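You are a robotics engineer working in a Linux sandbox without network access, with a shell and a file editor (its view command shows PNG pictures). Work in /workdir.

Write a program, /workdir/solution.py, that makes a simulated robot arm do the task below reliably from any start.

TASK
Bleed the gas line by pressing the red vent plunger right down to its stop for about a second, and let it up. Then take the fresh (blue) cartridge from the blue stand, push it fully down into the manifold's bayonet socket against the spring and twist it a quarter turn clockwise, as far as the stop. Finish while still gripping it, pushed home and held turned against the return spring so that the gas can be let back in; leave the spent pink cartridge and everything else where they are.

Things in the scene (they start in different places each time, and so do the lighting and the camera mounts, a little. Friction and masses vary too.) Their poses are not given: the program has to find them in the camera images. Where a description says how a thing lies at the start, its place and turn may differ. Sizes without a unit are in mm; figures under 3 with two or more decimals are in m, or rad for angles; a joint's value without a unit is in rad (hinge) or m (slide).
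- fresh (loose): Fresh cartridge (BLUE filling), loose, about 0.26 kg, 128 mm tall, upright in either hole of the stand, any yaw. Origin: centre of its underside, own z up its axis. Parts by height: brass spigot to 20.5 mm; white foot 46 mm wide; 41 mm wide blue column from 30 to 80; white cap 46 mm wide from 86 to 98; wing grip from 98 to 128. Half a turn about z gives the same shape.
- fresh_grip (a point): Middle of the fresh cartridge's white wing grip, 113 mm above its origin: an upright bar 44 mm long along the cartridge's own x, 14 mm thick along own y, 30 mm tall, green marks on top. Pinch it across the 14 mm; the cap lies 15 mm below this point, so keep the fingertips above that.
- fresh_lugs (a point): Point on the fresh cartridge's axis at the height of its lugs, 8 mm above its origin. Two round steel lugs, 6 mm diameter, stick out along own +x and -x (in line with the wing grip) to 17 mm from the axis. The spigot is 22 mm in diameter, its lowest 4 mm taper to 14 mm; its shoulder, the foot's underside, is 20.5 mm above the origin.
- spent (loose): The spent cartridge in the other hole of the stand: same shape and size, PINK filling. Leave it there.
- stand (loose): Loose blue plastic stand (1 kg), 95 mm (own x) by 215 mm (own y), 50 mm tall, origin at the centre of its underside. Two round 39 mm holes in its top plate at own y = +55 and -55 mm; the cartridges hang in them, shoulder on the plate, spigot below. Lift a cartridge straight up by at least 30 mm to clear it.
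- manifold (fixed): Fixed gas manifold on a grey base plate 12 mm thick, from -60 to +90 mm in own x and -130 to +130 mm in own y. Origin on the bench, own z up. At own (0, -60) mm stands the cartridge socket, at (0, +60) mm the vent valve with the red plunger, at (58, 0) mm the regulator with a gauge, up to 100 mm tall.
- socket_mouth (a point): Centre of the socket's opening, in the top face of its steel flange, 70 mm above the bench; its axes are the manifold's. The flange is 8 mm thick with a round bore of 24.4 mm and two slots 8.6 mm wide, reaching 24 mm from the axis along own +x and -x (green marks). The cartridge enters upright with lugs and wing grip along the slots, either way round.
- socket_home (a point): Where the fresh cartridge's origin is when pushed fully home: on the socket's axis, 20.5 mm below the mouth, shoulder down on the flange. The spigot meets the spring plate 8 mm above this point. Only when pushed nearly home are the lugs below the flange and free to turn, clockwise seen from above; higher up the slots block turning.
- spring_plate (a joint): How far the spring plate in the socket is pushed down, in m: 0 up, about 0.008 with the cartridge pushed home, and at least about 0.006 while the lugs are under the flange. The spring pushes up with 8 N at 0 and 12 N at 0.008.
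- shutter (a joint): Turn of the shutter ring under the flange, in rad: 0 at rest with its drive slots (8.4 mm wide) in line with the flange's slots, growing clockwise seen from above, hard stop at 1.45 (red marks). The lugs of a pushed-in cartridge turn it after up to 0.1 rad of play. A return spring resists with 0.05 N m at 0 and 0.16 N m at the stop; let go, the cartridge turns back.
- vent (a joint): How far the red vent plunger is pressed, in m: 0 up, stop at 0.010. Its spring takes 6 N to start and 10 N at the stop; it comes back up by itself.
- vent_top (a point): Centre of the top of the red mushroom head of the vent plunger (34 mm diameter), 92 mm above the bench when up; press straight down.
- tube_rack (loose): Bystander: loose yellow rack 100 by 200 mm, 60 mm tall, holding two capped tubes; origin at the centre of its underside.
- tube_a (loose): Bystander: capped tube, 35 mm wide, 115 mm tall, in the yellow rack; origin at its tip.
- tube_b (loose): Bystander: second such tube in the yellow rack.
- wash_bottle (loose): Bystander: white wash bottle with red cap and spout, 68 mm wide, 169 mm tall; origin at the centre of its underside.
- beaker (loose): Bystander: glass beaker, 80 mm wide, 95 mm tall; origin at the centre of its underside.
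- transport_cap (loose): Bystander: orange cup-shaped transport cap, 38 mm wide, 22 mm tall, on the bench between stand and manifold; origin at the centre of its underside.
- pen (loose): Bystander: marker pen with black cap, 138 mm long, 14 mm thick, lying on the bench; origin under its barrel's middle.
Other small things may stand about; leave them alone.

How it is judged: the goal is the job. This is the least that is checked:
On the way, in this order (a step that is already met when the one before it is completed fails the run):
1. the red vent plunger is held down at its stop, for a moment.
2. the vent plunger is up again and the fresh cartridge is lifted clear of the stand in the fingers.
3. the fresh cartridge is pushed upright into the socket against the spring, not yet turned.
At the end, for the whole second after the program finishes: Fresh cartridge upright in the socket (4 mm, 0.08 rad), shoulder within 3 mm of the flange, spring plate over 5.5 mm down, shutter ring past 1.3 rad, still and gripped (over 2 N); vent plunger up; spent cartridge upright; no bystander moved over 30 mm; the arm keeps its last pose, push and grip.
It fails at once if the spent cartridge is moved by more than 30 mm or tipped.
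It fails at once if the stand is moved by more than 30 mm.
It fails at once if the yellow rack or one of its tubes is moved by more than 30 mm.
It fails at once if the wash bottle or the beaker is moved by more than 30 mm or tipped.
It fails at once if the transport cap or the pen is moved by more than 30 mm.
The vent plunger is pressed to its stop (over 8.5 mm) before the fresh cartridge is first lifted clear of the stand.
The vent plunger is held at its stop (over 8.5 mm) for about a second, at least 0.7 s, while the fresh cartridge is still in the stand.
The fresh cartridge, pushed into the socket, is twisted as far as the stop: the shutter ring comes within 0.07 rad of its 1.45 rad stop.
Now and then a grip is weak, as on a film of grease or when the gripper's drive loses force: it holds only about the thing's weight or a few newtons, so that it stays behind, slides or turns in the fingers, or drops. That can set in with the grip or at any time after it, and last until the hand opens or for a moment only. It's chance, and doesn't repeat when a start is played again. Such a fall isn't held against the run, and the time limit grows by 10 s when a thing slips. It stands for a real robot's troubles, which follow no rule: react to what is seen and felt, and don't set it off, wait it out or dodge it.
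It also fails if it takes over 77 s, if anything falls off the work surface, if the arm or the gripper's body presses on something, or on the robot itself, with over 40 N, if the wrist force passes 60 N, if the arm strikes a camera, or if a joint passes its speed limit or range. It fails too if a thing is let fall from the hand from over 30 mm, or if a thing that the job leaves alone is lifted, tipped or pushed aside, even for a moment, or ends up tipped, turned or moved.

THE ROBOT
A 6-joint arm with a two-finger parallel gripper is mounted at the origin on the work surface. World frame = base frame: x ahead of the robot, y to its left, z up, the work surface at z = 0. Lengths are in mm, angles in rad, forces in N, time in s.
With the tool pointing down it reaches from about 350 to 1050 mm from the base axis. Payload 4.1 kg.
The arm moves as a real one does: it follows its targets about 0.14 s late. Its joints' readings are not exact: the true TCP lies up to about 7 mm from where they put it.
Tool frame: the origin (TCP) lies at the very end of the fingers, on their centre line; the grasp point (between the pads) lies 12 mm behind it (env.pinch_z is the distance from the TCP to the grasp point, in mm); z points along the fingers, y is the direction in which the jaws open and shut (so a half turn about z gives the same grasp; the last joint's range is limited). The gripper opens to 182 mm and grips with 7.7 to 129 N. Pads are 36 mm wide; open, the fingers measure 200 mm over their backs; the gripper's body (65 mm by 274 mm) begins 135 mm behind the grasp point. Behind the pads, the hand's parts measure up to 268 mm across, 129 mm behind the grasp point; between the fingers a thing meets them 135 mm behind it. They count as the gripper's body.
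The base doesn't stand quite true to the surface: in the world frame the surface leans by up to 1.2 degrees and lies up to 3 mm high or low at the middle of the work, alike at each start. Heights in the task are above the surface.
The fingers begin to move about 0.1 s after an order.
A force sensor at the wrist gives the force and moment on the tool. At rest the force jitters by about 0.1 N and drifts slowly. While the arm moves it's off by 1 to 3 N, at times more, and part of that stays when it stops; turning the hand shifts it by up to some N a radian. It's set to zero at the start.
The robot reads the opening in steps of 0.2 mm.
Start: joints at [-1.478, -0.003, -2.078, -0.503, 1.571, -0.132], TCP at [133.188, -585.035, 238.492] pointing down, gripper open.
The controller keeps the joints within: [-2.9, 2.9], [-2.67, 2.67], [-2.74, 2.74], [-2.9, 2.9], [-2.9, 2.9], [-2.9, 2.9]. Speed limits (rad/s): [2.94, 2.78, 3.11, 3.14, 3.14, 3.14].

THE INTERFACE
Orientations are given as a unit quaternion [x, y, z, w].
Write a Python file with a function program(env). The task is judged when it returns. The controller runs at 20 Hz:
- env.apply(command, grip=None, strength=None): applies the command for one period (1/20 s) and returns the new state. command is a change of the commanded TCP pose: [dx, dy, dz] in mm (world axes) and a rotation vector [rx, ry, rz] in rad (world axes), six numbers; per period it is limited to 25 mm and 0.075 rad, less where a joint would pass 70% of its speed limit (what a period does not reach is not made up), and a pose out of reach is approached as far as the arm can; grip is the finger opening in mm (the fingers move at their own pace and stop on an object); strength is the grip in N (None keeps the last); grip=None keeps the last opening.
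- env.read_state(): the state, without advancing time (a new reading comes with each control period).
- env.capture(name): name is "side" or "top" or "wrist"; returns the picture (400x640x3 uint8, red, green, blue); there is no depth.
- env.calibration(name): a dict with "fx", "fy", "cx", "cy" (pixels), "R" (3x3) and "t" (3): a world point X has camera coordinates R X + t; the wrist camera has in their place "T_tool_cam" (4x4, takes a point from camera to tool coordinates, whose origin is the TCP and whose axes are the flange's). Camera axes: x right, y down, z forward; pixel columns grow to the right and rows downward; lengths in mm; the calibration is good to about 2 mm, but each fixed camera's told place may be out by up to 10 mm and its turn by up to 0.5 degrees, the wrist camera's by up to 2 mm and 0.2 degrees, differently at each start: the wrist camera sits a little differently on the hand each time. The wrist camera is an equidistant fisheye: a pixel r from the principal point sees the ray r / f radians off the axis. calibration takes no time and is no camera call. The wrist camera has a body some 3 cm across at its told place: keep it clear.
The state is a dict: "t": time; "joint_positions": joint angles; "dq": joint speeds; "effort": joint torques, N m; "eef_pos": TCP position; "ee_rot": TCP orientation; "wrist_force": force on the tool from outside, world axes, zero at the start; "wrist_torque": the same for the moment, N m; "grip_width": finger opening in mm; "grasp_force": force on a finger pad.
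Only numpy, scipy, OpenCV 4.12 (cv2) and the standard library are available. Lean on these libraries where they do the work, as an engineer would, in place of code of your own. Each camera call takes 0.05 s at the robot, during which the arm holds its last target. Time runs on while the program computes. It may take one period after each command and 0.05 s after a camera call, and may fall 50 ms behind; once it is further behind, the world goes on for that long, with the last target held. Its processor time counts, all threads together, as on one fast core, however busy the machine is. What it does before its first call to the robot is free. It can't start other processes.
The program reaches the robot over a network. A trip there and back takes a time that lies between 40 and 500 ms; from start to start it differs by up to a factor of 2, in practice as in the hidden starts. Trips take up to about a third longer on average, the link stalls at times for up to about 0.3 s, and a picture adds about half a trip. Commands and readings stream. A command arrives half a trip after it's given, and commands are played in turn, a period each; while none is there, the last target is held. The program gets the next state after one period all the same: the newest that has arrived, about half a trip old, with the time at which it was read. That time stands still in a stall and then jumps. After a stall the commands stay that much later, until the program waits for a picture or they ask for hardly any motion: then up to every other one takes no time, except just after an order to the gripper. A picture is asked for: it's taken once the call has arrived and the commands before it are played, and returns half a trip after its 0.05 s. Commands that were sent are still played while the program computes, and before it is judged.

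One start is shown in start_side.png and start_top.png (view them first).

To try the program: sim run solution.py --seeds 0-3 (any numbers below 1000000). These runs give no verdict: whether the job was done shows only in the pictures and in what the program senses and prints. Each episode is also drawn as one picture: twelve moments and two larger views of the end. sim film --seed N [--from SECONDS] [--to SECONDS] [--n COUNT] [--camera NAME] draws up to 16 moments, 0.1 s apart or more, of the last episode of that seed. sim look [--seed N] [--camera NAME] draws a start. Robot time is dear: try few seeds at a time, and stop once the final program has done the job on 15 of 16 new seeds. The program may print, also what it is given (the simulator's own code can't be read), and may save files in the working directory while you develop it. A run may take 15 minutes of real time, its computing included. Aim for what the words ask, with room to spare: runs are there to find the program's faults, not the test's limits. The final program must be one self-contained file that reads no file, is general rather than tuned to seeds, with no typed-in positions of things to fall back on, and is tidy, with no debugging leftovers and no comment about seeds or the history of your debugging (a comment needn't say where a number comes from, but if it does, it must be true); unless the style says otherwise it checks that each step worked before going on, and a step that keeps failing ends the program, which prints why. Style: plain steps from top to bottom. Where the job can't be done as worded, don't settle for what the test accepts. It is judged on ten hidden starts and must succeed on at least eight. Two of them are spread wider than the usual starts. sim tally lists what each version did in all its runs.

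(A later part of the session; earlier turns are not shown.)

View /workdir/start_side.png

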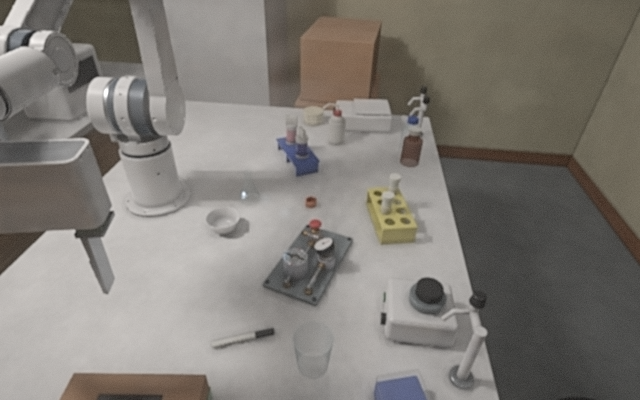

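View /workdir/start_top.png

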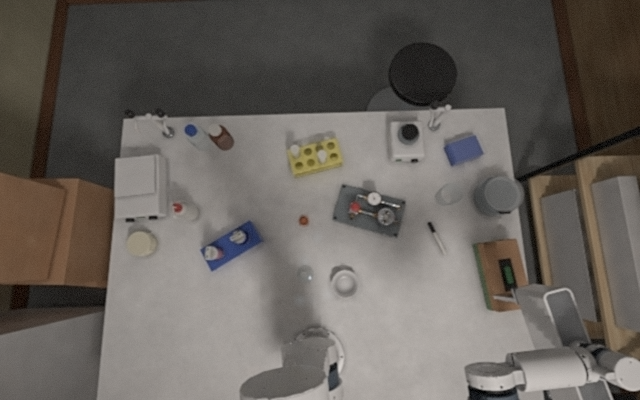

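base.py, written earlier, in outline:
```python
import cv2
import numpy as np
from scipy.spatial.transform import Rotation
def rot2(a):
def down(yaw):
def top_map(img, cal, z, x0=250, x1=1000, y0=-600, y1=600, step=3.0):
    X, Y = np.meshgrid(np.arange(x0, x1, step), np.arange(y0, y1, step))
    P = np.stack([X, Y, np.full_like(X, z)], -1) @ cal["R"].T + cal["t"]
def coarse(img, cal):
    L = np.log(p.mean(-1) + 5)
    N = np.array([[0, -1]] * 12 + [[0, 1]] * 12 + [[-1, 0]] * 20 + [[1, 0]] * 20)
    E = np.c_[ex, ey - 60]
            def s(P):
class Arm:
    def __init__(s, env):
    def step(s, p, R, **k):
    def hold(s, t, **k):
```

```bash
cd /workdir; sed -e '/^DS=/d' -e '/^from base/d' vis.py | cat base.py - > v1.py; cat >> v1.py <<'E'
import time
def wrap(a,p=2*np.pi): return (a+p/2)%p-p/2
def program(env):
    D={'shots':[]}; arm=Arm(env); D['log']=arm.log; D['marks']=[]
    try: run(env,arm,D)
    finally: pickle.dump(D,open('data/v1_%d.pkl'%(time.time()*1000),'wb'))
def run(env,arm,D):
    cal=D['cal']=env.calibration('wrist')
    (e,sc,sa),(sco,vent,ma)=coarse(env.capture('top'),env.calibration('top')); ma=wrap(ma)
    def shot(tag):
        arm.hold(.4); im=env.capture('wrist'); st=env.read_state(); D['shots'].append((tag,im,st,arm.p.copy(),arm.yaw)); return View(im,st,cal)
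    def mark(n): D['marks'].append((n,len(arm.log))); print(n,arm.state['t'],arm.p,arm.state['eef_pos'],arm.state['wrist_force'],arm.state['grip_width'])
    def push(v,F,zmin):
        f0=arm.state['wrist_force'].copy()
        while arm.p[2]>zmin and np.linalg.norm(arm.state['wrist_force']-f0)<F: arm.step(arm.p-[0,0,v/20],arm.R)
    mid=vent+rot2(ma)@[0,-60]
    arm.move([300,-500,280],-1.0)
    arm.move([*(mid+rot2(ma)@[-40,0]),150],ma,grip=0,strength=40)
    x=fit(shot('m'),vent,ma)[0]; print(x); ma=x[5]; sock=x[:3]; vent=sock[:2]+rot2(ma)@[0,120]
    arm.move([*vent,sock[2]+22+25],ma); arm.move([*vent,sock[2]+22+6],ma); arm.hold(.4); mark('vent')
    push(6,16,sock[2]); mark('pushed'); arm.hold(1.2); mark('held')
    arm.move([*vent,215],ma)
    a=wrap(sa,np.pi)
    arm.move([*sc,215],a,grip=160); v=shot('s')
    P=v.hit(spots(v,'green',8),160); P=P[np.linalg.norm(P[:,:2]-sc,axis=1)<110]; P=P[np.argsort(P[:,:2]@rot2(a)[:,1])]
    U=np.array([blob(v,p,'green',10)[0] for p in P]); H=v.hit(U,160); k=110/np.linalg.norm(H[0]+H[1]-H[2]-H[3])*2
    H=v.o+(H-v.o)*k; print(H)
    pink=[]
    for h in (H[:2],H[2:]):
        c=h.mean(0); d=(v.o-c)[:2]; d/=np.linalg.norm(d)
        u=v.project(np.r_[c[:2]+20.5*d,c[2]-128+42]).round().astype(int); px=v.img[u[1],u[0]].astype(float); print(px); pink.append(px[0]-px[2])
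    h=(H[:2],H[2:])[int(np.argmin(pink))]; c=h.mean(0); az=np.arctan2(c[1],c[0])
    y=az+wrap(np.arctan2(*(h[0]-h[1])[1::-1])-az,np.pi)
    arm.move([*c[:2],c[2]+15],y,grip=45); v=shot('pre')
    h=v.hit(np.array([blob(v,p,'green',10)[0] for p in h]),c[2]); print(h,np.linalg.norm(h[0]-h[1])); c=h.mean(0)
    y=y+wrap(np.arctan2(*(h[0]-h[1])[1::-1])-y,np.pi)
    arm.move([*c[:2],c[2]-25],y,v=100); shot('down'); mark('down'); arm.hold(.8,grip=0,strength=50); mark('closed'); shot('closed')
    arm.move(arm.p+[0,0,45],y,v=150); shot('lift'); mark('lift')
    arm.move([*c[:2],285],y)
    arm.move([*(sock[:2]+rot2(ma)@[-45,0]),285],ma); arm.move([*arm.p[:2],sock[2]+103+35],ma); v=shot('over'); mark('over')
    x=fit(v,vent,ma)[0]; print(x); ma=x[5]; s2=x[:3]
    Rt=Rotation.from_quat(arm.state['ee_rot']).as_matrix(); tcp=env.read_state()['eef_pos']
    h=v.hit(np.array([blob(v,tcp+Rt@[s,0,-25],'green',9)[0] for s in (13,-13)]),tcp[2]+25); off=h.mean(0)-tcp; print('inhand',off,np.linalg.norm(h[0]-h[1]),np.arctan2(*(h[0]-h[1])[1::-1])-arm.yaw)
    arm.move([*(s2[:2]-off[:2]),sock[2]+103+5],ma); shot('above'); mark('above')
    push(6,22,sock[2]+103-30); mark('pushed'); shot('in'); mark('in')
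    if arm.state['eef_pos'][2]>sock[2]+103-15: return
    t0=arm.state['wrist_torque'][2]; y0=arm.yaw
    while y0-arm.yaw<1.68 and abs(arm.state['wrist_torque'][2]-t0)<.9:
        arm.yaw-=.025 if y0-arm.yaw<1.35 else .006; arm.step(arm.p,down(arm.yaw))
    mark('turned'); shot('end'); mark('end')
E
sim run v1.py --seeds 1-2
```

```text
seed 1: ran (28.18 s, 0.25 s of it while the program computed)
  peaks (forces smoothed over 0.04 s; joint_speed as a share of its limit): {'wrist_N': 58.15, 'joint_speed': 0.37}
  printed:
    [ 5.82772559e+02 -3.65355210e+02  7.28694203e+01 -4.42288889e-04
     -9.55065063e-04  3.20031660e-01]
    vent 4.6583 [ 545.02096558 -251.44815483  100.86942034] [ 544.92716407 -250.66349043  100.4484589 ] [ 8.08240329e-01  6.49715696e+00 -1.49387537e-03] 0.46799999999999997
    pushed 8.075 [ 545.02096558 -251.44815483   80.46942034] [ 545.97455165 -251.26969149   83.44659789] [-11.61450488  15.71028284  23.99777468] 0.46799999999999997
    held 9.275 [ 545.02096558 -251.44815483   80.46942034] [ 546.36997064 -251.51016995   83.28028599] [-26.71044292  24.64524682  48.33531053] 0.46799999999999997
    [[606.65940458 305.74567701 166.19652136]
     [580.88115736 302.18291775 166.19652136]
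     [497.05886868 331.65742616 166.19652136]
     [485.02510944 354.93241804 166.19652136]]
    [52. 52. 76.]
    [90. 68. 84.]
    [[607.16572621 305.8961476  166.19652136]
     [581.76608678 302.34533869 166.19652136]] 25.646635793028043
    down 15.95 [594.4659065  304.12074315 141.19652136] [594.96714499 303.51859548 142.12750484] [0.94551722 6.06693606 0.10013563] 44.928
    closed 16.9583 [594.4659065  304.12074315 141.19652136] [594.56042246 303.37112103 141.71955527] [ 1.14245304  5.96153474 -2.65147592] 13.884
    lift 18.5167 [594.4659065  304.12074315 186.19652136] [593.50286105 303.25693813 185.92751152] [  0.74856174   6.22265919 -15.11850078] 13.884
    over 23.1 [ 540.05741351 -379.51205744  210.86942034] [ 541.46404233 -380.84408825  213.33776519] [  0.6393111    6.73624214 -14.68447265] 13.884
    [ 5.84708595e+02 -3.64498742e+02  7.72239968e+01 -3.16364912e-04
     -2.35984001e-03  3.40608322e-01]
    inhand [-0.33959294  0.86674983 25.        ] 26.922509743231206 0.0033648395597116187
    above 24.3083 [ 585.04818769 -365.36549155  180.86942034] [ 584.52869686 -365.35789566  179.76325135] [  0.95883079   6.64447469 -14.71256723] 13.884
    pushed 26.2083 [ 585.04818769 -365.36549155  170.66942034] [ 585.11863759 -366.41155594  173.84317805] [-10.64139324  10.13261281   4.27951432] 13.884
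    in 26.6083 [ 585.04818769 -365.36549155  170.66942034] [ 585.05280531 -366.91194127  173.21235244] [-16.57757063  12.54329558  12.91472138] 13.884
seed 2: ran (35.5 s, 0.19 s of it while the program computed)
  peaks (forces smoothed over 0.04 s; joint_speed as a share of its limit): {'wrist_N': 45.57, 'joint_speed': 0.4}
  printed:
    [ 5.73559785e+02  1.72852031e+02  7.69092313e+01 -2.33886540e-04
     -1.21792615e-03 -2.82421622e-01]
    vent 6.3 [607.00164261 288.0980381  104.90923125] [608.17098128 287.92463133 106.52055237] [ 0.33886098  1.43184842 -0.217654  ] 0.46799999999999997
    pushed 9.55 [607.00164261 288.0980381   85.40923125] [607.57757352 287.76446664  88.39380981] [-12.81920773  -2.13571327  20.12909601] 0.46799999999999997
    held 10.75 [607.00164261 288.0980381   85.40923125] [607.91979586 287.8677266   88.27498938] [-25.08965702  -6.78641935  37.09607234] 0.46799999999999997
    [[ 580.99082587 -180.49845776  161.57608905]
     [ 568.34967521 -157.67462141  161.57608905]
     [ 661.36384119 -109.27515402  161.57608905]
     [ 653.97164394  -84.51764508  161.57608905]]
    [101.  69.  83.]
    [39. 40. 69.]
    [[ 661.86318476 -106.78797436  161.57608905]
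     [ 654.51510248  -82.06370853  161.57608905]] 25.79309276450843
    down 15.925 [658.18914362 -94.42584144 136.57608905] [658.51685036 -95.06338756 137.32363083] [ 0.02563434 -0.11911313  0.22968208] 44.928
    closed 16.7917 [658.18914362 -94.42584144 136.57608905] [657.95788421 -94.94942918 136.84039495] [ 0.29499401 -1.33620263  6.33250869] 13.884
    lift 18.3833 [658.18914362 -94.42584144 181.57608905] [657.53638221 -94.79299175 181.91178671] [ 0.33976528 -0.12979103 -2.46352781] 13.884
    over 21.45 [530.34253204 185.39272778 214.90923125] [528.6865315  185.01183288 216.44235167] [-0.49343279  1.376411   -3.29886548] 13.884
    [ 5.73870983e+02  1.71730727e+02  7.60712199e+01  4.76573175e-04
     -7.73934387e-04 -2.81408054e-01]
    inhand [ 0.21610076 -0.98244125 25.        ] 27.07007156071226 0.0014961584890045287
    above 22.6 [573.65488246 172.71316853 184.90923125] [571.87901019 173.81981107 183.57853963] [-0.02012468  1.0938145  -2.57557705] 13.884
    pushed 27.8083 [573.65488246 172.71316853 154.60923125] [574.51354096 172.43793556 158.66080217] [-12.23359731   1.82278987  19.01142852] 13.884
    in 28.225 [573.65488246 172.71316853 154.60923125] [576.16729029 172.63860584 158.70561836] [-15.80156071  -0.49327727  31.92447046] 13.884
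    turned 33.575 [573.65488246 172.71316853 154.60923125] [576.25449252 172.84086677 158.660213  ] [-15.37142248   3.49668645  38.7162303 ] 13.884
    end 33.9667 [573.65488246 172.71316853 154.60923125] [576.2669884  172.88717016 158.6781637 ] [-12.44863252   4.21887242  36.63901537] 14.040000000000001
seed 1 drawn, picture: /workdir/pics/film_9_1.png
seed 2 drawn, picture: /workdir/pics/film_9_2.png
2 run
```

View /workdir/pics/film_9_1.png

```bash
cd /workdir; cat > plot.py <<'E'
import pickle,glob,sys,numpy as np,cv2
from scipy.spatial.transform import Rotation
np.set_printoptions(precision=2,suppress=True,linewidth=200)
for k,f in enumerate(sorted(glob.glob('data/v1*'))):
    D=pickle.load(open(f,'rb')); im=[s[1][...,::-1] for s in D['shots']]
    im+=[im[0]*0]*12
    cv2.imwrite(f'm{k}.png',np.vstack([np.hstack(im[i:i+3]) for i in (0,3,6,9)]))
    M=D['marks']; print(M)
    for (n,i),(n2,j) in zip(M,M[1:]):
        if n in('vent','down','closed','above','in') or n2=='held':
            print(n)
            for p,y,s in D['log'][i:j:2]:
                R=Rotation.from_quat(s['ee_rot']).as_matrix()
                print('%.2f'%s['t'],p[2].round(2),s['eef_pos']-[*p[:2],0],s['wrist_force'],s['wrist_torque'],'%.3f %.3f'%(y,np.arctan2(R[1,0],R[0,0])),round(s['grip_width'],1),round(s['grasp_force'],1))
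E
python3 plot.py > out.txt; head -c 29000 out.txt
```

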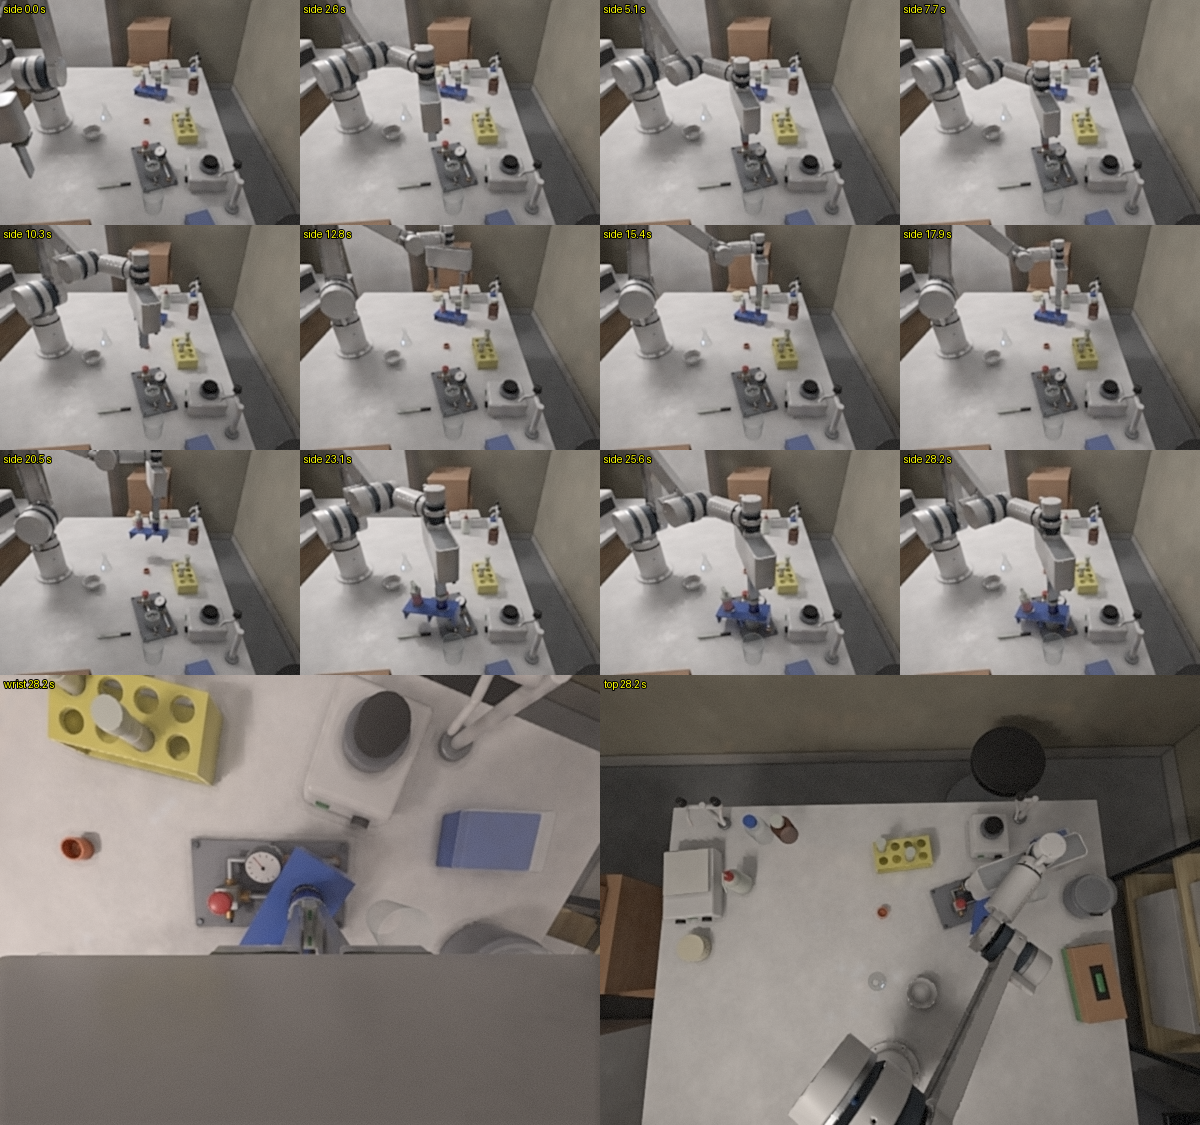

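```text
[('vent', 83), ('pushed', 151), ('held', 175), ('down', 300), ('closed', 316), ('lift', 342), ('over', 429), ('above', 447), ('pushed', 481), ('in', 489)]
vent
4.72 100.57 [  0.01   0.72 100.54] [0.55 6.83 0.1 ] [ 0.02 -0.01  0.11] 0.320 0.321 0.5 0.0
4.83 99.97 [  0.03   0.7  100.56] [0.68 6.88 0.03] [ 0.02 -0.01  0.11] 0.320 0.321 0.5 0.0
4.92 99.37 [  0.16   0.61 100.67] [0.43 6.8  0.  ] [ 0.02 -0.01  0.11] 0.320 0.321 0.5 0.0
5.03 98.77 [  0.53   0.39 100.97] [0.48 6.6  0.14] [ 0.01 -0.01  0.1 ] 0.320 0.321 0.5 0.0
5.12 98.17 [  0.97   0.11 101.34] [0.71 6.61 0.33] [ 0.02 -0.01  0.11] 0.320 0.321 0.5 0.0
5.22 97.57 [  1.38  -0.16 101.57] [0.54 6.84 0.41] [0.01 0.   0.11] 0.320 0.321 0.5 0.0
5.33 96.97 [  1.49  -0.22 100.81] [0.27 6.66 0.44] [ 0.02 -0.    0.12] 0.320 0.321 0.5 0.0
5.42 96.37 [ 0.85  0.17 99.34] [ 0.65  6.63 -0.32] [ 0.02 -0.01  0.11] 0.320 0.321 0.5 0.0
5.53 95.77 [ 0.31  0.53 97.94] [0.77 6.6  0.18] [ 0.02 -0.    0.11] 0.320 0.321 0.5 0.0
5.60 95.17 [ 0.33  0.51 97.43] [0.5  6.83 0.01] [ 0.01 -0.01  0.11] 0.320 0.321 0.5 0.0
5.70 94.57 [ 0.46  0.43 96.92] [0.57 6.65 0.  ] [ 0.01 -0.01  0.1 ] 0.320 0.321 0.5 0.0
5.83 93.97 [ 0.49  0.41 96.19] [0.59 6.42 0.32] [ 0.02 -0.01  0.11] 0.320 0.321 0.5 0.0
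5.92 93.37 [ 0.48  0.41 95.57] [ 0.32  6.81 -0.13] [ 0.02 -0.01  0.11] 0.320 0.321 0.5 0.0
6.01 92.77 [ 0.48  0.41 95.07] [0.44 6.77 0.14] [ 0.02 -0.02  0.11] 0.320 0.321 0.5 0.0
6.11 92.17 [ 0.48  0.42 94.47] [0.41 6.93 0.27] [ 0.01 -0.    0.11] 0.320 0.321 0.5 0.0
6.22 91.57 [ 0.48  0.42 93.81] [0.46 6.9  0.27] [ 0.02 -0.02  0.1 ] 0.320 0.321 0.5 0.0
6.33 90.97 [ 0.6   0.34 93.36] [-2.78  8.7   5.74] [0.57 0.9  0.12] 0.320 0.321 0.5 2.9
6.42 90.37 [ 0.6   0.34 92.89] [-2.85  8.85  6.13] [0.61 0.93 0.11] 0.320 0.321 0.5 3.0
6.52 89.77 [ 0.61  0.34 92.31] [-2.99  8.76  6.33] [0.65 0.94 0.12] 0.320 0.321 0.5 3.1
6.62 89.17 [ 0.62  0.33 91.68] [-2.7   9.41  6.61] [0.69 0.97 0.12] 0.320 0.321 0.5 3.2
6.70 88.57 [ 0.64  0.34 91.23] [-3.17  8.93  6.82] [0.71 0.98 0.13] 0.320 0.321 0.5 3.3
6.83 87.97 [ 0.64  0.33 90.5 ] [-3.07  9.45  7.12] [0.77 1.   0.13] 0.320 0.321 0.5 3.4
6.92 87.37 [ 0.65  0.33 89.96] [-3.39  9.72  7.1 ] [0.82 1.03 0.13] 0.320 0.321 0.5 3.5
7.03 86.77 [ 0.66  0.33 89.32] [-3.31  9.74  7.63] [0.86 1.05 0.13] 0.320 0.321 0.5 3.7
7.12 86.17 [ 0.67  0.32 88.74] [-3.27 10.    8.09] [0.89 1.08 0.12] 0.320 0.321 0.5 3.8
7.22 85.57 [ 0.66  0.33 88.13] [-3.3   9.71  7.83] [0.94 1.1  0.12] 0.320 0.321 0.5 3.9
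7.30 84.97 [ 0.67  0.33 87.7 ] [-3.56  9.78  7.89] [0.97 1.11 0.13] 0.320 0.321 0.5 4.0
7.42 84.37 [ 0.69  0.32 86.97] [-3.78 10.08  8.42] [1.02 1.14 0.13] 0.320 0.321 0.5 4.1
7.51 83.77 [ 0.7   0.32 86.48] [-3.88 10.11  8.89] [1.06 1.17 0.13] 0.320 0.321 0.5 4.2
7.61 83.17 [ 0.71  0.33 85.89] [-3.83 10.58  8.85] [1.1  1.19 0.13] 0.320 0.321 0.5 4.3
7.72 82.57 [ 0.71  0.32 85.26] [-3.7  10.66  9.42] [1.15 1.2  0.14] 0.320 0.321 0.5 4.5
7.81 81.97 [ 0.72  0.31 84.72] [-3.74 10.92  9.47] [1.18 1.23 0.14] 0.320 0.321 0.5 4.6
7.92 81.37 [ 0.73  0.31 84.04] [-4.   10.73  9.76] [1.23 1.25 0.12] 0.320 0.321 0.5 4.7
8.02 80.77 [ 0.75  0.3  83.51] [-4.74 11.59 12.99] [1.38 1.41 0.14] 0.320 0.321 0.5 6.6
pushed
8.12 80.47 [ 1.04  0.12 83.4 ] [-14.91  17.77  29.77] [3.3  4.49 0.18] 0.320 0.321 0.5 14.7
8.22 80.47 [ 1.22  0.02 83.35] [-21.04  21.53  39.43] [4.34 6.17 0.21] 0.320 0.321 0.5 19.6
8.32 80.47 [ 1.35 -0.07 83.29] [-26.29  24.52  48.36] [5.26 7.67 0.23] 0.320 0.321 0.5 23.9
8.43 80.47 [ 1.35 -0.06 83.28] [-26.74  24.37  48.4 ] [5.31 7.76 0.23] 0.320 0.321 0.5 24.0
8.51 80.47 [ 1.36 -0.06 83.28] [-26.66  24.44  48.58] [5.31 7.77 0.22] 0.320 0.321 0.5 24.0
8.62 80.47 [ 1.35 -0.06 83.27] [-26.4   24.3   48.44] [5.32 7.77 0.22] 0.320 0.321 0.5 23.9
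8.72 80.47 [ 1.35 -0.06 83.28] [-26.54  24.71  48.38] [5.32 7.78 0.23] 0.320 0.321 0.5 23.9
8.82 80.47 [ 1.36 -0.06 83.29] [-26.73  24.53  48.49] [5.31 7.77 0.23] 0.320 0.321 0.5 23.9
8.92 80.47 [ 1.35 -0.07 83.28] [-26.78  24.67  48.31] [5.32 7.77 0.22] 0.320 0.321 0.5 23.9
9.03 80.47 [ 1.36 -0.06 83.28] [-26.56  24.62  48.4 ] [5.32 7.77 0.22] 0.320 0.321 0.5 23.9
9.12 80.47 [ 1.36 -0.06 83.29] [-26.61  24.55  48.43] [5.32 7.77 0.22] 0.320 0.321 0.5 23.9
9.22 80.47 [ 1.35 -0.06 83.29] [-26.53  24.67  48.38] [5.33 7.77 0.23] 0.320 0.321 0.5 23.9
down
16.22 141.2 [  0.2   -0.72 141.83] [0.93 5.82 0.04] [ 0.03 -0.03  0.1 ] 0.139 0.138 44.9 0.0
16.31 141.2 [  0.17  -0.73 141.81] [0.94 6.08 0.1 ] [ 0.03 -0.03  0.1 ] 0.139 0.138 44.9 0.0
16.41 141.2 [  0.14  -0.73 141.77] [0.87 6.01 0.34] [ 0.03 -0.03  0.11] 0.139 0.138 40.9 0.0
16.51 141.2 [  0.15  -0.74 141.78] [1.   5.93 0.08] [ 0.03 -0.03  0.1 ] 0.139 0.138 20.0 0.0
16.62 141.2 [  0.09  -0.75 141.71] [ 1.1   6.29 -2.52] [-0.02 -0.04  0.1 ] 0.139 0.138 13.9 50.0
16.72 141.2 [  0.1   -0.76 141.72] [ 0.98  6.32 -2.56] [ 0.03 -0.03  0.11] 0.139 0.139 13.9 50.0
16.82 141.2 [  0.11  -0.75 141.73] [ 0.76  6.1  -2.33] [ 0.03 -0.04  0.1 ] 0.139 0.139 13.9 50.0
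16.91 141.2 [  0.1   -0.74 141.73] [ 0.98  6.03 -2.74] [ 0.04 -0.04  0.1 ] 0.139 0.139 13.9 50.0
closed
17.02 141.2 [  0.11  -0.75 141.73] [ 1.03  6.18 -2.66] [ 0.03 -0.04  0.11] 0.139 0.139 13.9 50.0
17.11 141.2 [  0.1   -0.74 141.73] [ 0.93  6.01 -2.37] [ 0.03 -0.05  0.1 ] 0.139 0.139 13.9 50.0
17.22 141.2 [  0.1   -0.74 141.72] [ 0.94  6.   -2.48] [ 0.03 -0.04  0.1 ] 0.139 0.139 13.9 50.0
17.31 141.2 [  0.1   -0.75 141.72] [ 1.05  6.24 -2.68] [ 0.03 -0.04  0.1 ] 0.139 0.139 13.9 50.0
17.68 142.3 [  0.1   -0.75 141.72] [ 0.74  5.98 -2.5 ] [ 0.04 -0.04  0.1 ] 0.139 0.139 13.9 50.0
17.77 150.47 [  0.11  -0.76 141.72] [ 0.87  5.93 -2.57] [ 0.02 -0.04  0.11] 0.139 0.139 13.9 50.0
17.88 163.7 [  0.09  -0.76 141.75] [ 1.24  6.12 -3.15] [ 0.04 -0.03  0.1 ] 0.139 0.139 13.9 50.0
17.98 176.92 [ -2.37  -1.67 143.11] [ 1.78  6.37 -3.44] [ 0.07 -0.14  0.1 ] 0.139 0.139 13.9 50.0
18.08 185.1 [ -7.    -3.16 150.99] [ -1.37   5.81 -13.66] [0.02 0.71 0.11] 0.139 0.139 13.9 50.0
18.17 186.2 [ -5.42  -2.57 163.84] [  1.68   4.7  -15.82] [-0.87 -1.3   0.15] 0.139 0.139 13.9 50.1
18.28 186.2 [ -2.1   -1.24 179.9 ] [  1.83   7.53 -12.35] [-0.04 -0.89  0.02] 0.139 0.139 13.9 50.0
18.38 186.2 [ -0.28  -0.6  186.1 ] [  1.83   6.76 -12.7 ] [-0.2  -0.89  0.1 ] 0.139 0.139 13.9 50.0
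18.48 186.2 [ -0.74  -0.78 186.09] [  0.92   6.09 -14.91] [-0.34 -0.71  0.08] 0.139 0.139 13.9 50.0
above
24.57 180.57 [ -0.3   -0.18 180.04] [  0.43   6.86 -15.02] [-0.22 -0.74  0.1 ] 0.341 0.340 13.9 50.0
24.67 179.97 [ -0.21  -0.24 180.16] [  0.58   6.88 -14.88] [-0.24 -0.74  0.1 ] 0.341 0.340 13.9 50.0
24.77 179.37 [ -0.2   -0.25 180.17] [  0.79   6.91 -14.81] [-0.22 -0.74  0.1 ] 0.341 0.341 13.9 50.0
24.87 178.77 [  0.26  -0.64 180.6 ] [  0.74   6.65 -14.92] [-0.33 -0.82  0.11] 0.341 0.340 13.9 50.0
24.97 178.17 [  0.6   -0.89 180.9 ] [  0.61   6.83 -15.19] [-0.22 -0.67  0.11] 0.341 0.340 13.9 50.0
25.07 177.57 [  0.93  -1.16 181.2 ] [  0.7    6.69 -14.99] [-0.2  -0.7   0.11] 0.341 0.341 13.9 50.0
25.16 176.97 [  1.24  -1.41 181.49] [  0.81   6.97 -15.03] [-0.2  -0.69  0.11] 0.341 0.341 13.9 50.0
25.27 176.37 [  1.63  -1.72 181.83] [  0.79   6.79 -14.76] [-0.19 -0.69  0.1 ] 0.341 0.341 13.9 50.0
25.38 175.77 [  2.    -2.02 182.18] [  0.35   7.07 -15.23] [-0.19 -0.69  0.11] 0.341 0.341 13.9 50.0
25.47 175.17 [  2.32  -2.29 182.26] [  0.44   6.74 -14.5 ] [-0.2  -0.69  0.1 ] 0.341 0.341 13.9 50.0
25.57 174.57 [  2.45  -2.39 181.07] [  0.41   6.97 -14.92] [-0.18 -0.66  0.11] 0.341 0.341 13.9 50.0
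25.66 173.97 [  1.98  -2.   179.35] [  0.91   6.56 -14.85] [-0.26 -0.79  0.12] 0.341 0.341 13.9 50.0
25.77 173.37 [  0.73  -1.01 176.57] [  0.02   7.29 -13.16] [-0.15 -0.61  0.09] 0.341 0.340 13.9 50.0
25.88 172.77 [  0.82  -1.08 176.02] [-0.84  8.1  -7.68] [ 0.18 -0.1   0.13] 0.341 0.341 13.9 50.0
25.98 172.17 [  0.79  -1.14 175.63] [-3.58  8.28 -7.92] [0.26 0.93 0.11] 0.341 0.340 13.9 49.9
26.07 171.57 [  0.07  -0.69 174.27] [-7.21  7.15 -2.15] [-0.02  2.29  0.12] 0.341 0.340 13.9 49.9
26.18 170.97 [  0.05  -0.98 173.91] [-10.17   9.6    2.94] [0.96 3.28 0.17] 0.341 0.340 13.9 50.0
[('vent', 114), ('pushed', 179), ('held', 203), ('down', 299), ('closed', 315), ('lift', 341), ('over', 399), ('above', 417), ('pushed', 518), ('in', 526), ('turned', 628), ('end', 636)]
vent
6.35 104.61 [  0.99  -0.23 106.36] [0.02 1.88 0.12] [-0.01 -0.02 -0.01] -0.282 -0.282 0.5 0.0
6.45 104.01 [  0.67  -0.33 106.08] [0.07 1.45 0.22] [-0.01 -0.02 -0.  ] -0.282 -0.282 0.5 0.0
6.55 103.41 [  0.52  -0.4  105.92] [ 0.12  1.53 -0.09] [-0.01 -0.02 -0.02] -0.282 -0.282 0.5 0.0
6.64 102.81 [  0.52  -0.38 105.89] [-0.16  1.47  0.07] [-0.   -0.01 -0.  ] -0.282 -0.282 0.5 0.0
6.74 102.21 [  0.44  -0.41 105.22] [0.3  1.56 0.03] [-0.01 -0.02 -0.  ] -0.282 -0.282 0.5 0.0
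6.84 101.61 [  0.2   -0.5  104.09] [0.25 1.72 0.16] [-0.01 -0.02 -0.01] -0.282 -0.282 0.5 0.0
6.94 101.01 [  0.07  -0.53 103.2 ] [0.12 1.81 0.18] [-0.01 -0.02 -0.01] -0.282 -0.282 0.5 0.0
7.04 100.41 [  0.06  -0.55 102.52] [-0.01  1.46 -0.  ] [-0.01 -0.03 -0.01] -0.282 -0.282 0.5 0.0
7.15 99.81 [  0.06  -0.53 101.88] [-0.    1.76  0.38] [-0.01 -0.02 -0.01] -0.282 -0.282 0.5 0.0
7.23 99.21 [  0.05  -0.54 101.37] [-0.15  1.42  0.28] [-0.01 -0.03 -0.01] -0.282 -0.282 0.5 0.0
7.35 98.61 [  0.05  -0.54 100.68] [-0.36  1.76  0.09] [-0.02 -0.02 -0.01] -0.282 -0.282 0.5 0.0
7.45 98.01 [  0.04  -0.55 100.06] [-0.15  1.56  0.04] [-0.01 -0.02 -0.01] -0.282 -0.282 0.5 0.0
7.55 97.41 [ 0.04 -0.54 99.46] [-0.04  1.6   0.21] [-0.01 -0.02 -0.02] -0.282 -0.282 0.5 0.0
7.64 96.81 [ 0.05 -0.54 98.92] [0.06 1.57 0.1 ] [-0.01 -0.02 -0.01] -0.282 -0.282 0.5 0.0
7.75 96.21 [ 0.21 -0.49 98.49] [-4.1   0.23  5.44] [-0.39  1.03 -0.  ] -0.282 -0.282 0.5 2.8
7.85 95.61 [ 0.21 -0.49 98.02] [-4.11  0.16  5.81] [-0.37  1.02  0.  ] -0.282 -0.282 0.5 2.9
7.94 95.01 [ 0.22 -0.49 97.5 ] [-3.93  0.09  5.97] [-0.36  1.03  0.  ] -0.282 -0.282 0.5 3.0
8.04 94.41 [ 0.23 -0.47 96.91] [-4.03  0.44  6.46] [-0.36  1.07 -0.  ] -0.282 -0.282 0.5 3.1
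8.15 93.81 [ 0.24 -0.47 96.27] [-3.97  0.19  6.75] [-0.36  1.12  0.  ] -0.282 -0.282 0.5 3.2
8.25 93.21 [ 0.26 -0.46 95.7 ] [-4.55  0.38  6.89] [-0.36  1.15 -0.  ] -0.282 -0.282 0.5 3.4
8.35 92.61 [ 0.27 -0.47 95.13] [-4.46  0.38  7.26] [-0.37  1.2   0.  ] -0.282 -0.282 0.5 3.5
8.45 92.01 [ 0.28 -0.45 94.54] [-4.43  0.04  7.16] [-0.35  1.23  0.01] -0.282 -0.282 0.5 3.6
8.54 91.41 [ 0.29 -0.46 94.  ] [-4.61  0.35  7.51] [-0.36  1.27  0.  ] -0.282 -0.282 0.5 3.7
8.64 90.81 [ 0.3  -0.45 93.42] [-4.72 -0.24  7.65] [-0.35  1.32  0.01] -0.282 -0.282 0.5 3.8
8.74 90.21 [ 0.31 -0.44 92.84] [-4.87  0.27  7.64] [-0.35  1.35  0.01] -0.282 -0.282 0.5 3.9
8.85 89.61 [ 0.32 -0.43 92.2 ] [-5.25  0.24  8.17] [-0.35  1.4   0.01] -0.282 -0.282 0.5 4.0
8.95 89.01 [ 0.33 -0.43 91.64] [-5.33  0.26  8.24] [-0.35  1.44  0.  ] -0.282 -0.282 0.5 4.1
9.05 88.41 [ 0.34 -0.43 91.04] [-5.36 -0.    8.66] [-0.35  1.48  0.  ] -0.282 -0.282 0.5 4.3
9.14 87.81 [ 0.35 -0.42 90.51] [-5.38  0.1   8.77] [-0.34  1.52  0.01] -0.282 -0.282 0.5 4.4
9.25 87.21 [ 0.36 -0.41 89.89] [-5.67  0.26  9.01] [-0.34  1.56  0.02] -0.282 -0.282 0.5 4.5
9.35 86.61 [ 0.38 -0.41 89.31] [-5.69  0.41  9.35] [-0.34  1.59  0.02] -0.282 -0.282 0.5 4.6
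9.44 86.01 [ 0.39 -0.4  88.77] [-5.89  0.22  9.65] [-0.34  1.63  0.01] -0.282 -0.282 0.5 4.7
9.55 85.41 [ 0.58 -0.33 88.39] [-12.82  -2.14  20.13] [-1.03  3.51  0.02] -0.282 -0.282 0.5 9.9
pushed
9.60 85.41 [ 0.67 -0.3  88.36] [-16.15  -3.77  24.89] [-1.4   4.49  0.04] -0.282 -0.282 0.5 12.4
9.62 85.41 [ 0.7  -0.29 88.35] [-17.27  -3.95  26.18] [-1.5   4.77  0.04] -0.282 -0.282 0.5 13.0
9.80 85.41 [ 0.92 -0.22 88.28] [-24.71  -6.89  37.32] [-2.33  6.99  0.08] -0.282 -0.282 0.5 18.5
9.90 85.41 [ 0.92 -0.23 88.28] [-25.04  -6.73  37.44] [-2.34  7.04  0.09] -0.282 -0.282 0.5 18.5
10.00 85.41 [ 0.93 -0.23 88.28] [-25.11  -6.82  37.4 ] [-2.36  7.05  0.09] -0.282 -0.282 0.5 18.5
10.10 85.41 [ 0.92 -0.22 88.28] [-25.28  -6.73  37.18] [-2.35  7.05  0.08] -0.282 -0.282 0.5 18.5
10.20 85.41 [ 0.92 -0.23 88.28] [-25.18  -6.93  37.56] [-2.35  7.06  0.09] -0.282 -0.282 0.5 18.5
10.29 85.41 [ 0.92 -0.22 88.28] [-25.17  -6.87  37.11] [-2.35  7.05  0.09] -0.282 -0.282 0.5 18.5
10.40 85.41 [ 0.91 -0.22 88.28] [-25.24  -6.84  37.32] [-2.36  7.05  0.09] -0.282 -0.282 0.5 18.5
10.49 85.41 [ 0.93 -0.21 88.29] [-25.25  -7.08  37.2 ] [-2.36  7.05  0.09] -0.282 -0.282 0.5 18.5
10.58 85.41 [ 0.92 -0.23 88.27] [-24.86  -7.25  37.26] [-2.36  7.05  0.08] -0.282 -0.282 0.5 18.5
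10.70 85.41 [ 0.93 -0.22 88.29] [-24.87  -6.79  37.29] [-2.36  7.05  0.09] -0.282 -0.282 0.5 18.5
down
16.15 136.58 [  0.35  -0.63 137.33] [0.04 0.16 0.11] [ 0.   -0.03 -0.01] -1.282 -1.282 44.9 0.0
16.25 136.58 [  0.35  -0.64 137.34] [-0.08  0.23  0.03] [ 0.01 -0.02  0.  ] -1.282 -1.282 44.9 0.0
16.35 136.58 [  0.36  -0.64 137.35] [0.12 0.15 0.2 ] [-0.   -0.01 -0.  ] -1.282 -1.282 36.5 0.0
16.44 136.58 [ -0.03  -0.53 136.98] [-0.06  0.08 -0.17] [-0.01 -0.01 -0.  ] -1.282 -1.282 15.9 0.0
16.56 136.58 [ -0.23  -0.53 136.84] [ 0.04 -1.34  6.46] [-0.39 -0.08 -0.  ] -1.282 -1.282 13.9 49.8
16.65 136.58 [ -0.23  -0.52 136.84] [ 0.02 -1.3   6.49] [-0.4  -0.09 -0.01] -1.282 -1.282 13.9 49.8
16.75 136.58 [ -0.22  -0.52 136.84] [ 0.16 -1.22  6.42] [-0.4  -0.08 -0.  ] -1.282 -1.282 13.9 49.8
16.79 136.58 [ -0.23  -0.52 136.84] [ 0.29 -1.34  6.33] [-0.39 -0.09 -0.01] -1.282 -1.282 13.9 49.8
closed
16.96 136.58 [ -0.23  -0.52 136.84] [-0.06 -1.16  6.35] [-0.4  -0.09 -0.  ] -1.282 -1.282 13.9 49.8
17.06 136.58 [ -0.22  -0.52 136.84] [ 0.26 -1.46  6.37] [-0.4  -0.09 -0.01] -1.282 -1.282 13.9 49.8
17.16 136.58 [ -0.23  -0.54 136.84] [ 0.13 -1.33  6.4 ] [-0.4  -0.09 -0.  ] -1.282 -1.282 13.9 49.8
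17.19 136.58 [ -0.23  -0.52 136.84] [ 0.16 -1.36  6.45] [-0.39 -0.09 -0.01] -1.282 -1.282 13.9 49.8
17.53 137.68 [ -0.23  -0.52 136.84] [ 0.15 -1.38  6.1 ] [-0.39 -0.09 -0.01] -1.282 -1.282 13.9 49.8
17.62 145.85 [ -0.23  -0.52 136.83] [ 0.08 -1.33  6.38] [-0.38 -0.09 -0.  ] -1.282 -1.282 13.9 49.8
17.73 159.08 [ -0.34  -0.44 137.01] [-0.03  0.21 -4.05] [ 0.01 -0.02  0.  ] -1.282 -1.282 13.9 49.8
17.82 172.3 [ -4.1    0.55 138.79] [ 0.83  0.46 -6.07] [-0.05 -0.22 -0.02] -1.282 -1.282 13.9 49.8
17.93 180.47 [ -6.38   1.17 148.45] [-1.77  0.34 -4.56] [0.09 0.11 0.  ] -1.282 -1.282 13.9 49.8
18.03 181.58 [ -2.67   0.18 166.84] [-0.35 -1.08 -0.58] [-0.02 -0.07 -0.  ] -1.282 -1.282 13.9 49.8
18.12 181.58 [ -0.44  -0.42 178.2 ] [ 0.38  0.29 -0.6 ] [-0.   -0.07 -0.  ] -1.282 -1.282 13.9 49.8
18.22 181.58 [  0.3   -0.62 182.43] [ 0.55  0.13 -1.16] [-0.   -0.06 -0.  ] -1.282 -1.282 13.9 49.8
18.33 181.58 [ -0.52  -0.41 182.02] [-0.01  0.21 -2.73] [ 0.01 -0.   -0.  ] -1.282 -1.282 13.9 49.8
above
22.82 184.61 [ -0.74   0.19 184.27] [ 0.15  1.66 -2.58] [-0.02 -0.04 -0.02] -0.281 -0.281 13.9 49.8
22.92 184.01 [ -0.44  -0.47 184.43] [-0.12  1.66 -2.3 ] [-0.03 -0.04 -0.01] -0.281 -0.281 13.9 49.8
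23.02 183.41 [ -0.35  -0.54 184.48] [-0.83  1.52 -2.97] [-0.04  0.05 -0.01] -0.281 -0.281 13.9 49.8
23.12 182.81 [  0.43  -0.44 185.04] [-0.4   1.55 -1.99] [-0.02 -0.03 -0.01] -0.281 -0.281 13.9 49.8
23.23 182.21 [  0.89  -0.37 185.37] [ 0.03  1.6  -2.26] [-0.01 -0.02 -0.01] -0.281 -0.281 13.9 49.8
23.32 181.61 [  1.35  -0.29 185.7 ] [-0.2   1.68 -2.59] [-0.01 -0.02 -0.01] -0.281 -0.281 13.9 49.8
23.43 181.01 [  1.86  -0.21 186.08] [-0.28  1.54 -2.46] [-0.02 -0.01 -0.02] -0.281 -0.281 13.9 49.8
23.52 180.41 [  2.38  -0.14 186.45] [-0.61  1.43 -2.09] [-0.03  0.01 -0.01] -0.281 -0.281 13.9 49.8
23.62 179.81 [  2.72  -0.07 186.05] [-0.04  1.56 -2.11] [-0.02 -0.01 -0.01] -0.281 -0.281 13.9 49.8
23.72 179.21 [  2.91  -0.04 185.  ] [-0.29  1.58 -2.21] [-0.02 -0.01 -0.01] -0.281 -0.281 13.9 49.8
23.82 178.61 [  2.71  -0.07 183.63] [ 0.11  1.31 -1.93] [-0.02 -0.05 -0.01] -0.281 -0.281 13.9 49.8
23.93 178.01 [  1.33  -0.3  181.48] [-0.51  1.24 -2.76] [-0.02 -0.   -0.01] -0.281 -0.281 13.9 49.8
24.02 177.41 [  0.59  -0.42 180.04] [-0.5   1.59 -2.69] [-0.02 -0.01 -0.02] -0.281 -0.281 13.9 49.8
24.12 176.81 [  0.37  -0.46 179.21] [ 0.38  1.75 -2.15] [-0.02 -0.02 -0.01] -0.281 -0.281 13.9 49.8
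24.22 176.21 [  0.28  -0.47 178.57] [ 0.01  1.78 -2.23] [-0.02 -0.02 -0.01] -0.281 -0.281 13.9 49.8
24.32 175.61 [  0.18  -0.49 177.81] [-0.11  1.72 -2.24] [-0.02 -0.03 -0.01] -0.281 -0.281 13.9 49.8
24.43 175.01 [  0.09  -0.51 177.16] [-0.21  1.56 -2.25] [-0.02 -0.02 -0.01] -0.281 -0.281 13.9 49.8
24.52 174.41 [  0.09  -0.5  176.69] [-0.12  1.55 -2.29] [-0.02 -0.02 -0.  ] -0.281 -0.281 13.9 49.8
24.62 173.81 [  0.08  -0.5  176.06] [ 0.2   1.58 -2.17] [-0.01 -0.03 -0.01] -0.281 -0.281 13.9 49.8
24.72 173.21 [  0.05  -0.51 175.48] [-0.03  1.38 -2.45] [-0.01 -0.03 -0.01] -0.281 -0.281 13.9 49.8
24.82 172.61 [  0.03  -0.51 174.81] [-0.39  1.62 -2.26] [-0.02  0.05 -0.01] -0.281 -0.281 13.9 49.8
24.91 172.01 [ -0.01  -0.52 174.27] [-0.5   1.82 -2.22] [-0.03  0.1  -0.01] -0.281 -0.281 13.9 49.8
25.02 171.41 [ -0.02  -0.52 173.61] [-0.46  1.77 -2.22] [-0.03  0.14 -0.  ] -0.281 -0.281 13.9 49.8
25.06 170.81 [ -0.02  -0.52 173.37] [-0.66  1.5  -2.09] [-0.02  0.18 -0.01] -0.281 -0.281 13.9 49.8
25.22 170.21 [ -0.03  -0.51 172.41] [-0.6   1.81 -2.35] [-0.01  0.22 -0.01] -0.281 -0.281 13.9 49.8
25.32 169.61 [ -0.02  -0.51 171.85] [-0.84  1.68 -2.57] [ 0.01  0.24 -0.01] -0.281 -0.281 13.9 49.8
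25.41 169.01 [ -0.01  -0.51 171.45] [-1.14  1.83 -2.33] [ 0.01  0.31 -0.01] -0.281 -0.281 13.9 49.8
25.52 168.41 [ -0.    -0.51 170.79] [-1.1   1.74 -1.94] [ 0.02  0.33 -0.01] -0.281 -0.281 13.9 49.8
25.62 167.81 [ -0.01  -0.51 170.17] [-1.23  1.84 -2.11] [ 0.03  0.34 -0.  ] -0.281 -0.281 13.9 49.8
25.73 167.21 [ -0.    -0.49 169.58] [-1.24  1.74 -2.03] [ 0.04  0.36 -0.01] -0.281 -0.281 13.9 49.8
25.82 166.61 [ -0.    -0.5  169.03] [-1.14  1.82 -2.36] [ 0.04  0.39 -0.01] -0.281 -0.281 13.9 49.8
25.93 166.01 [ -0.01  -0.51 168.36] [-0.91  1.75 -1.95] [ 0.05  0.42 -0.  ] -0.281 -0.281 13.9 49.8
26.02 165.41 [  0.    -0.5  167.79] [-1.2   1.8  -2.02] [ 0.06  0.43 -0.01] -0.281 -0.281 13.9 49.8
26.12 164.81 [  0.01  -0.5  167.19] [-1.4   1.62 -2.15] [ 0.07  0.44 -0.  ] -0.281 -0.281 13.9 49.8
26.23 164.21 [  0.01  -0.5  166.59] [-1.48  1.86 -1.99] [ 0.08  0.44 -0.01] -0.281 -0.281 13.9 49.8
26.32 163.61 [  0.3   -0.43 166.4 ] [-5.46  1.44  6.2 ] [-0.04  2.06  0.  ] -0.281 -0.281 13.9 49.8
26.37 163.01 [  0.33  -0.43 166.23] [-6.06  1.36  5.96] [-0.05  2.2  -0.01] -0.281 -0.281 13.9 49.8
26.37 162.41 [  0.33  -0.43 166.23] [-6.06  1.36  5.96] [-0.05  2.2  -0.01] -0.281 -0.281 13.9 49.8
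26.62 161.81 [  0.33  -0.42 164.83] [-5.92  1.37  7.05] [-0.03  2.22  0.  ] -0.281 -0.281 13.9 49.8
26.73 161.21 [  0.37  -0.42 164.44] [-6.92  1.15  7.16] [-0.05  2.38  0.01] -0.281 -0.281 13.9 49.8
26.81 160.61 [  0.37  -0.41 164.02] [-7.09  1.09  7.91] [-0.04  2.44  0.  ] -0.281 -0.281 13.9 49.8
26.93 160.01 [  0.37  -0.42 163.35] [-7.12  1.39  7.93] [-0.04  2.49  0.  ] -0.281 -0.281 13.9 49.8
27.02 159.41 [  0.38  -0.42 162.76] [-7.02  1.32  8.03] [-0.03  2.56  0.01] -0.281 -0.281 13.9 49.8
27.12 158.81 [  0.41  -0.41 162.2 ] [-7.3   1.53  8.39] [-0.03  2.64  0.  ] -0.281 -0.281 13.9 49.8
27.23 158.21 [  0.42  -0.41 161.63] [-6.92  1.28  8.63] [-0.02  2.71  0.01] -0.281 -0.281 13.9 49.8
27.32 157.61 [  0.48  -0.39 161.08] [-7.74  1.68  9.35] [0.09 2.74 0.02] -0.281 -0.281 13.9 49.8
27.43 157.01 [  0.48  -0.38 160.5 ] [-7.94  1.81  9.57] [0.1  2.8  0.01] -0.281 -0.281 13.9 49.8
27.52 156.41 [  0.5   -0.37 159.93] [-7.93  1.48  9.94] [0.11 2.86 0.02] -0.281 -0.281 13.9 49.8
27.62 155.81 [  0.5   -0.37 159.34] [-8.04  1.61 10.25] [0.11 2.94 0.01] -0.281 -0.281 13.9 49.8
27.73 155.21 [  0.52  -0.37 158.77] [-8.3   1.97 10.94] [0.13 3.02 0.02] -0.281 -0.281 13.9 49.8
27.81 154.61 [  0.86  -0.28 158.66] [-12.23   1.82  19.01] [0.25 4.29 0.  ] -0.281 -0.281 13.9 49.9
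in
28.52 154.61 [  2.56  -0.08 158.71] [-16.04  -0.83  31.7 ] [-0.82  5.41  0.01] -0.306 -0.281 13.9 50.1
28.62 154.61 [  2.56  -0.09 158.72] [-15.84  -0.78  31.62] [-0.82  5.42  0.  ] -0.356 -0.281 13.9 50.1
28.72 154.61 [  2.55  -0.03 158.71] [-14.95   0.53  31.62] [-0.27  5.42  0.14] -0.406 -0.303 13.9 50.0
28.82 154.61 [  2.55   0.   158.72] [-16.     1.56  32.38] [0.03 5.6  0.17] -0.456 -0.349 13.9 50.0
28.93 154.61 [  2.55  -0.03 158.71] [-15.43   1.17  31.26] [-0.27  5.27  0.21] -0.506 -0.393 13.9 50.1
29.02 154.61 [  2.56  -0.03 158.72] [-14.67   0.47  30.57] [-0.37  5.06  0.2 ] -0.556 -0.435 13.9 50.1
29.12 154.61 [  2.56  -0.05 158.72] [-13.81  -0.13  30.05] [-0.45  4.84  0.21] -0.606 -0.489 13.9 50.1
29.23 154.61 [  2.57  -0.05 158.73] [-13.46  -0.91  30.37] [-0.5   4.66  0.2 ] -0.656 -0.538 13.9 50.1
29.32 154.61 [  2.57  -0.06 158.72] [-12.78  -0.36  28.88] [-0.53  4.5   0.21] -0.706 -0.584 13.9 50.1
29.42 154.61 [  2.58  -0.07 158.72] [-12.13  -0.6   28.88] [-0.58  4.36  0.2 ] -0.756 -0.634 13.9 50.1
29.52 154.61 [  2.58  -0.07 158.72] [-11.74  -0.33  28.71] [-0.63  4.22  0.21] -0.806 -0.688 13.9 50.2
29.62 154.61 [  2.58  -0.08 158.71] [-11.63  -1.63  28.09] [-0.67  4.11  0.21] -0.856 -0.738 13.9 50.2
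29.72 154.61 [  2.58  -0.09 158.72] [-11.8   -0.43  27.99] [-0.69  4.01  0.22] -0.906 -0.784 13.9 50.2
29.82 154.61 [  2.57  -0.08 158.71] [-11.31  -0.86  26.55] [-0.71  3.94  0.22] -0.956 -0.838 13.9 50.2
29.91 154.61 [  2.57  -0.1  158.71] [-11.49  -1.23  26.44] [-0.7   3.89  0.22] -1.006 -0.880 13.9 50.2
30.01 154.61 [  2.57  -0.1  158.71] [-10.89  -1.42  26.47] [-0.75  3.8   0.22] -1.056 -0.930 13.9 50.2
30.12 154.61 [  2.57  -0.09 158.7 ] [-10.84  -1.54  26.26] [-0.75  3.75  0.23] -1.106 -0.984 13.9 50.2
30.23 154.61 [  2.57  -0.1  158.71] [-10.99  -0.64  25.94] [-0.76  3.71  0.23] -1.156 -1.038 13.9 50.2
30.32 154.61 [  2.57  -0.1  158.7 ] [-10.01  -1.79  25.72] [-0.82  3.67  0.23] -1.206 -1.088 13.9 50.2
30.42 154.61 [  2.56  -0.11 158.69] [-10.2   -1.62  25.05] [-0.79  3.66  0.23] -1.256 -1.134 13.9 50.2
30.52 154.61 [  2.55  -0.1  158.68] [-10.84  -1.56  24.62] [-0.79  3.65  0.23] -1.306 -1.188 13.9 50.2
30.62 154.61 [  2.56  -0.11 158.68] [-10.51  -1.88  24.96] [-0.83  3.63  0.24] -1.356 -1.238 13.9 50.2
30.63 154.61 [  2.56  -0.11 158.69] [-11.01  -2.06  24.75] [-0.82  3.63  0.24] -1.406 -1.242 13.9 50.2
30.63 154.61 [  2.56  -0.11 158.69] [-11.01  -2.06  24.75] [-0.82  3.63  0.24] -1.456 -1.242 13.9 50.2
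30.93 154.61 [  2.55  -0.09 158.67] [-10.56  -1.83  24.38] [-0.68  3.67  0.24] -1.506 -1.344 13.9 50.2
31.02 154.61 [  2.55  -0.1  158.66] [-10.32  -1.99  24.34] [-0.68  3.66  0.25] -1.556 -1.354 13.9 50.2
31.12 154.61 [  2.54  -0.09 158.67] [-10.76  -1.98  23.75] [-0.66  3.68  0.25] -1.606 -1.390 13.9 50.2
31.23 154.61 [  2.54  -0.1  158.67] [-10.19  -2.23  23.97] [-0.66  3.71  0.25] -1.656 -1.436 13.9 50.3
31.32 154.61 [  2.54  -0.08 158.66] [-10.28  -2.22  24.12] [-0.55  3.75  0.26] -1.668 -1.485 13.9 50.3
31.42 154.61 [  2.55  -0.06 158.68] [-11.31  -1.72  24.37] [-0.44  3.79  0.26] -1.680 -1.530 13.9 50.3
31.52 154.61 [  2.59  -0.03 158.62] [-12.59  -0.24  33.93] [-0.19  4.3   0.29] -1.692 -1.584 13.9 50.3
31.62 154.61 [  2.58  -0.02 158.6 ] [-12.66  -0.75  34.15] [-0.11  4.35  0.28] -1.704 -1.629 13.9 50.3
31.73 154.61 [  2.59  -0.02 158.61] [-13.06   0.1   34.42] [0.   4.37 0.29] -1.716 -1.653 13.9 50.3
31.82 154.61 [  2.59  -0.01 158.61] [-12.52  -0.21  34.14] [0.02 4.39 0.3 ] -1.728 -1.668 13.9 50.3
31.93 154.61 [  2.59  -0.01 158.61] [-12.87   0.4   34.12] [0.03 4.39 0.31] -1.740 -1.682 13.9 50.3
32.02 154.61 [  2.58   0.01 158.6 ] [-13.39   0.34  34.23] [0.1  4.41 0.3 ] -1.752 -1.693 13.9 50.3
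32.12 154.61 [  2.59   0.01 158.62] [-13.42   0.33  33.77] [0.16 4.43 0.3 ] -1.764 -1.705 13.9 50.3
32.22 154.61 [  2.58   0.01 158.61] [-13.04   0.58  34.18] [0.18 4.45 0.31] -1.776 -1.717 13.9 50.3
32.33 154.61 [  2.59   0.01 158.62] [-12.96   0.78  34.39] [0.2  4.45 0.3 ] -1.788 -1.730 13.9 50.3
32.42 154.61 [  2.59   0.01 158.61] [-13.11   0.39  34.15] [0.19 4.46 0.31] -1.800 -1.742 13.9 50.3
32.48 154.61 [  2.58   0.01 158.6 ] [-13.32   0.69  34.33] [0.27 4.47 0.3 ] -1.812 -1.748 13.9 50.3
32.62 154.61 [  2.57   0.02 158.61] [-13.72   0.44  34.16] [0.36 4.49 0.32] -1.824 -1.766 13.9 50.3
32.73 154.61 [  2.58   0.03 158.6 ] [-13.56   0.99  34.51] [0.38 4.51 0.31] -1.836 -1.778 13.9 50.3
32.83 154.61 [  2.58   0.04 158.62] [-13.49   1.13  34.3 ] [0.43 4.52 0.35] -1.848 -1.790 13.9 50.3
32.92 154.61 [  2.59   0.03 158.61] [-14.04   1.16  34.73] [0.53 4.56 0.38] -1.860 -1.801 13.9 50.4
33.02 154.61 [  2.58   0.06 158.62] [-13.96   1.66  35.4 ] [0.67 4.66 0.41] -1.872 -1.814 13.9 50.4
33.12 154.61 [  2.58   0.08 158.63] [-14.54   1.8   36.1 ] [0.79 4.82 0.44] -1.884 -1.826 13.9 50.5
33.23 154.61 [  2.59   0.09 158.64] [-14.88   2.13  36.97] [0.92 5.01 0.46] -1.896 -1.838 13.9 50.5
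33.32 154.61 [  2.59   0.1  158.64] [-15.31   3.01  37.92] [1.04 5.13 0.54] -1.908 -1.848 13.9 50.6
33.42 154.61 [  2.59   0.12 158.65] [-15.2    3.06  38.49] [1.15 5.15 0.69] -1.920 -1.861 13.9 50.7
33.51 154.61 [  2.59   0.13 158.65] [-15.26   3.2   38.84] [1.23 5.11 0.82] -1.932 -1.871 13.9 50.7
```

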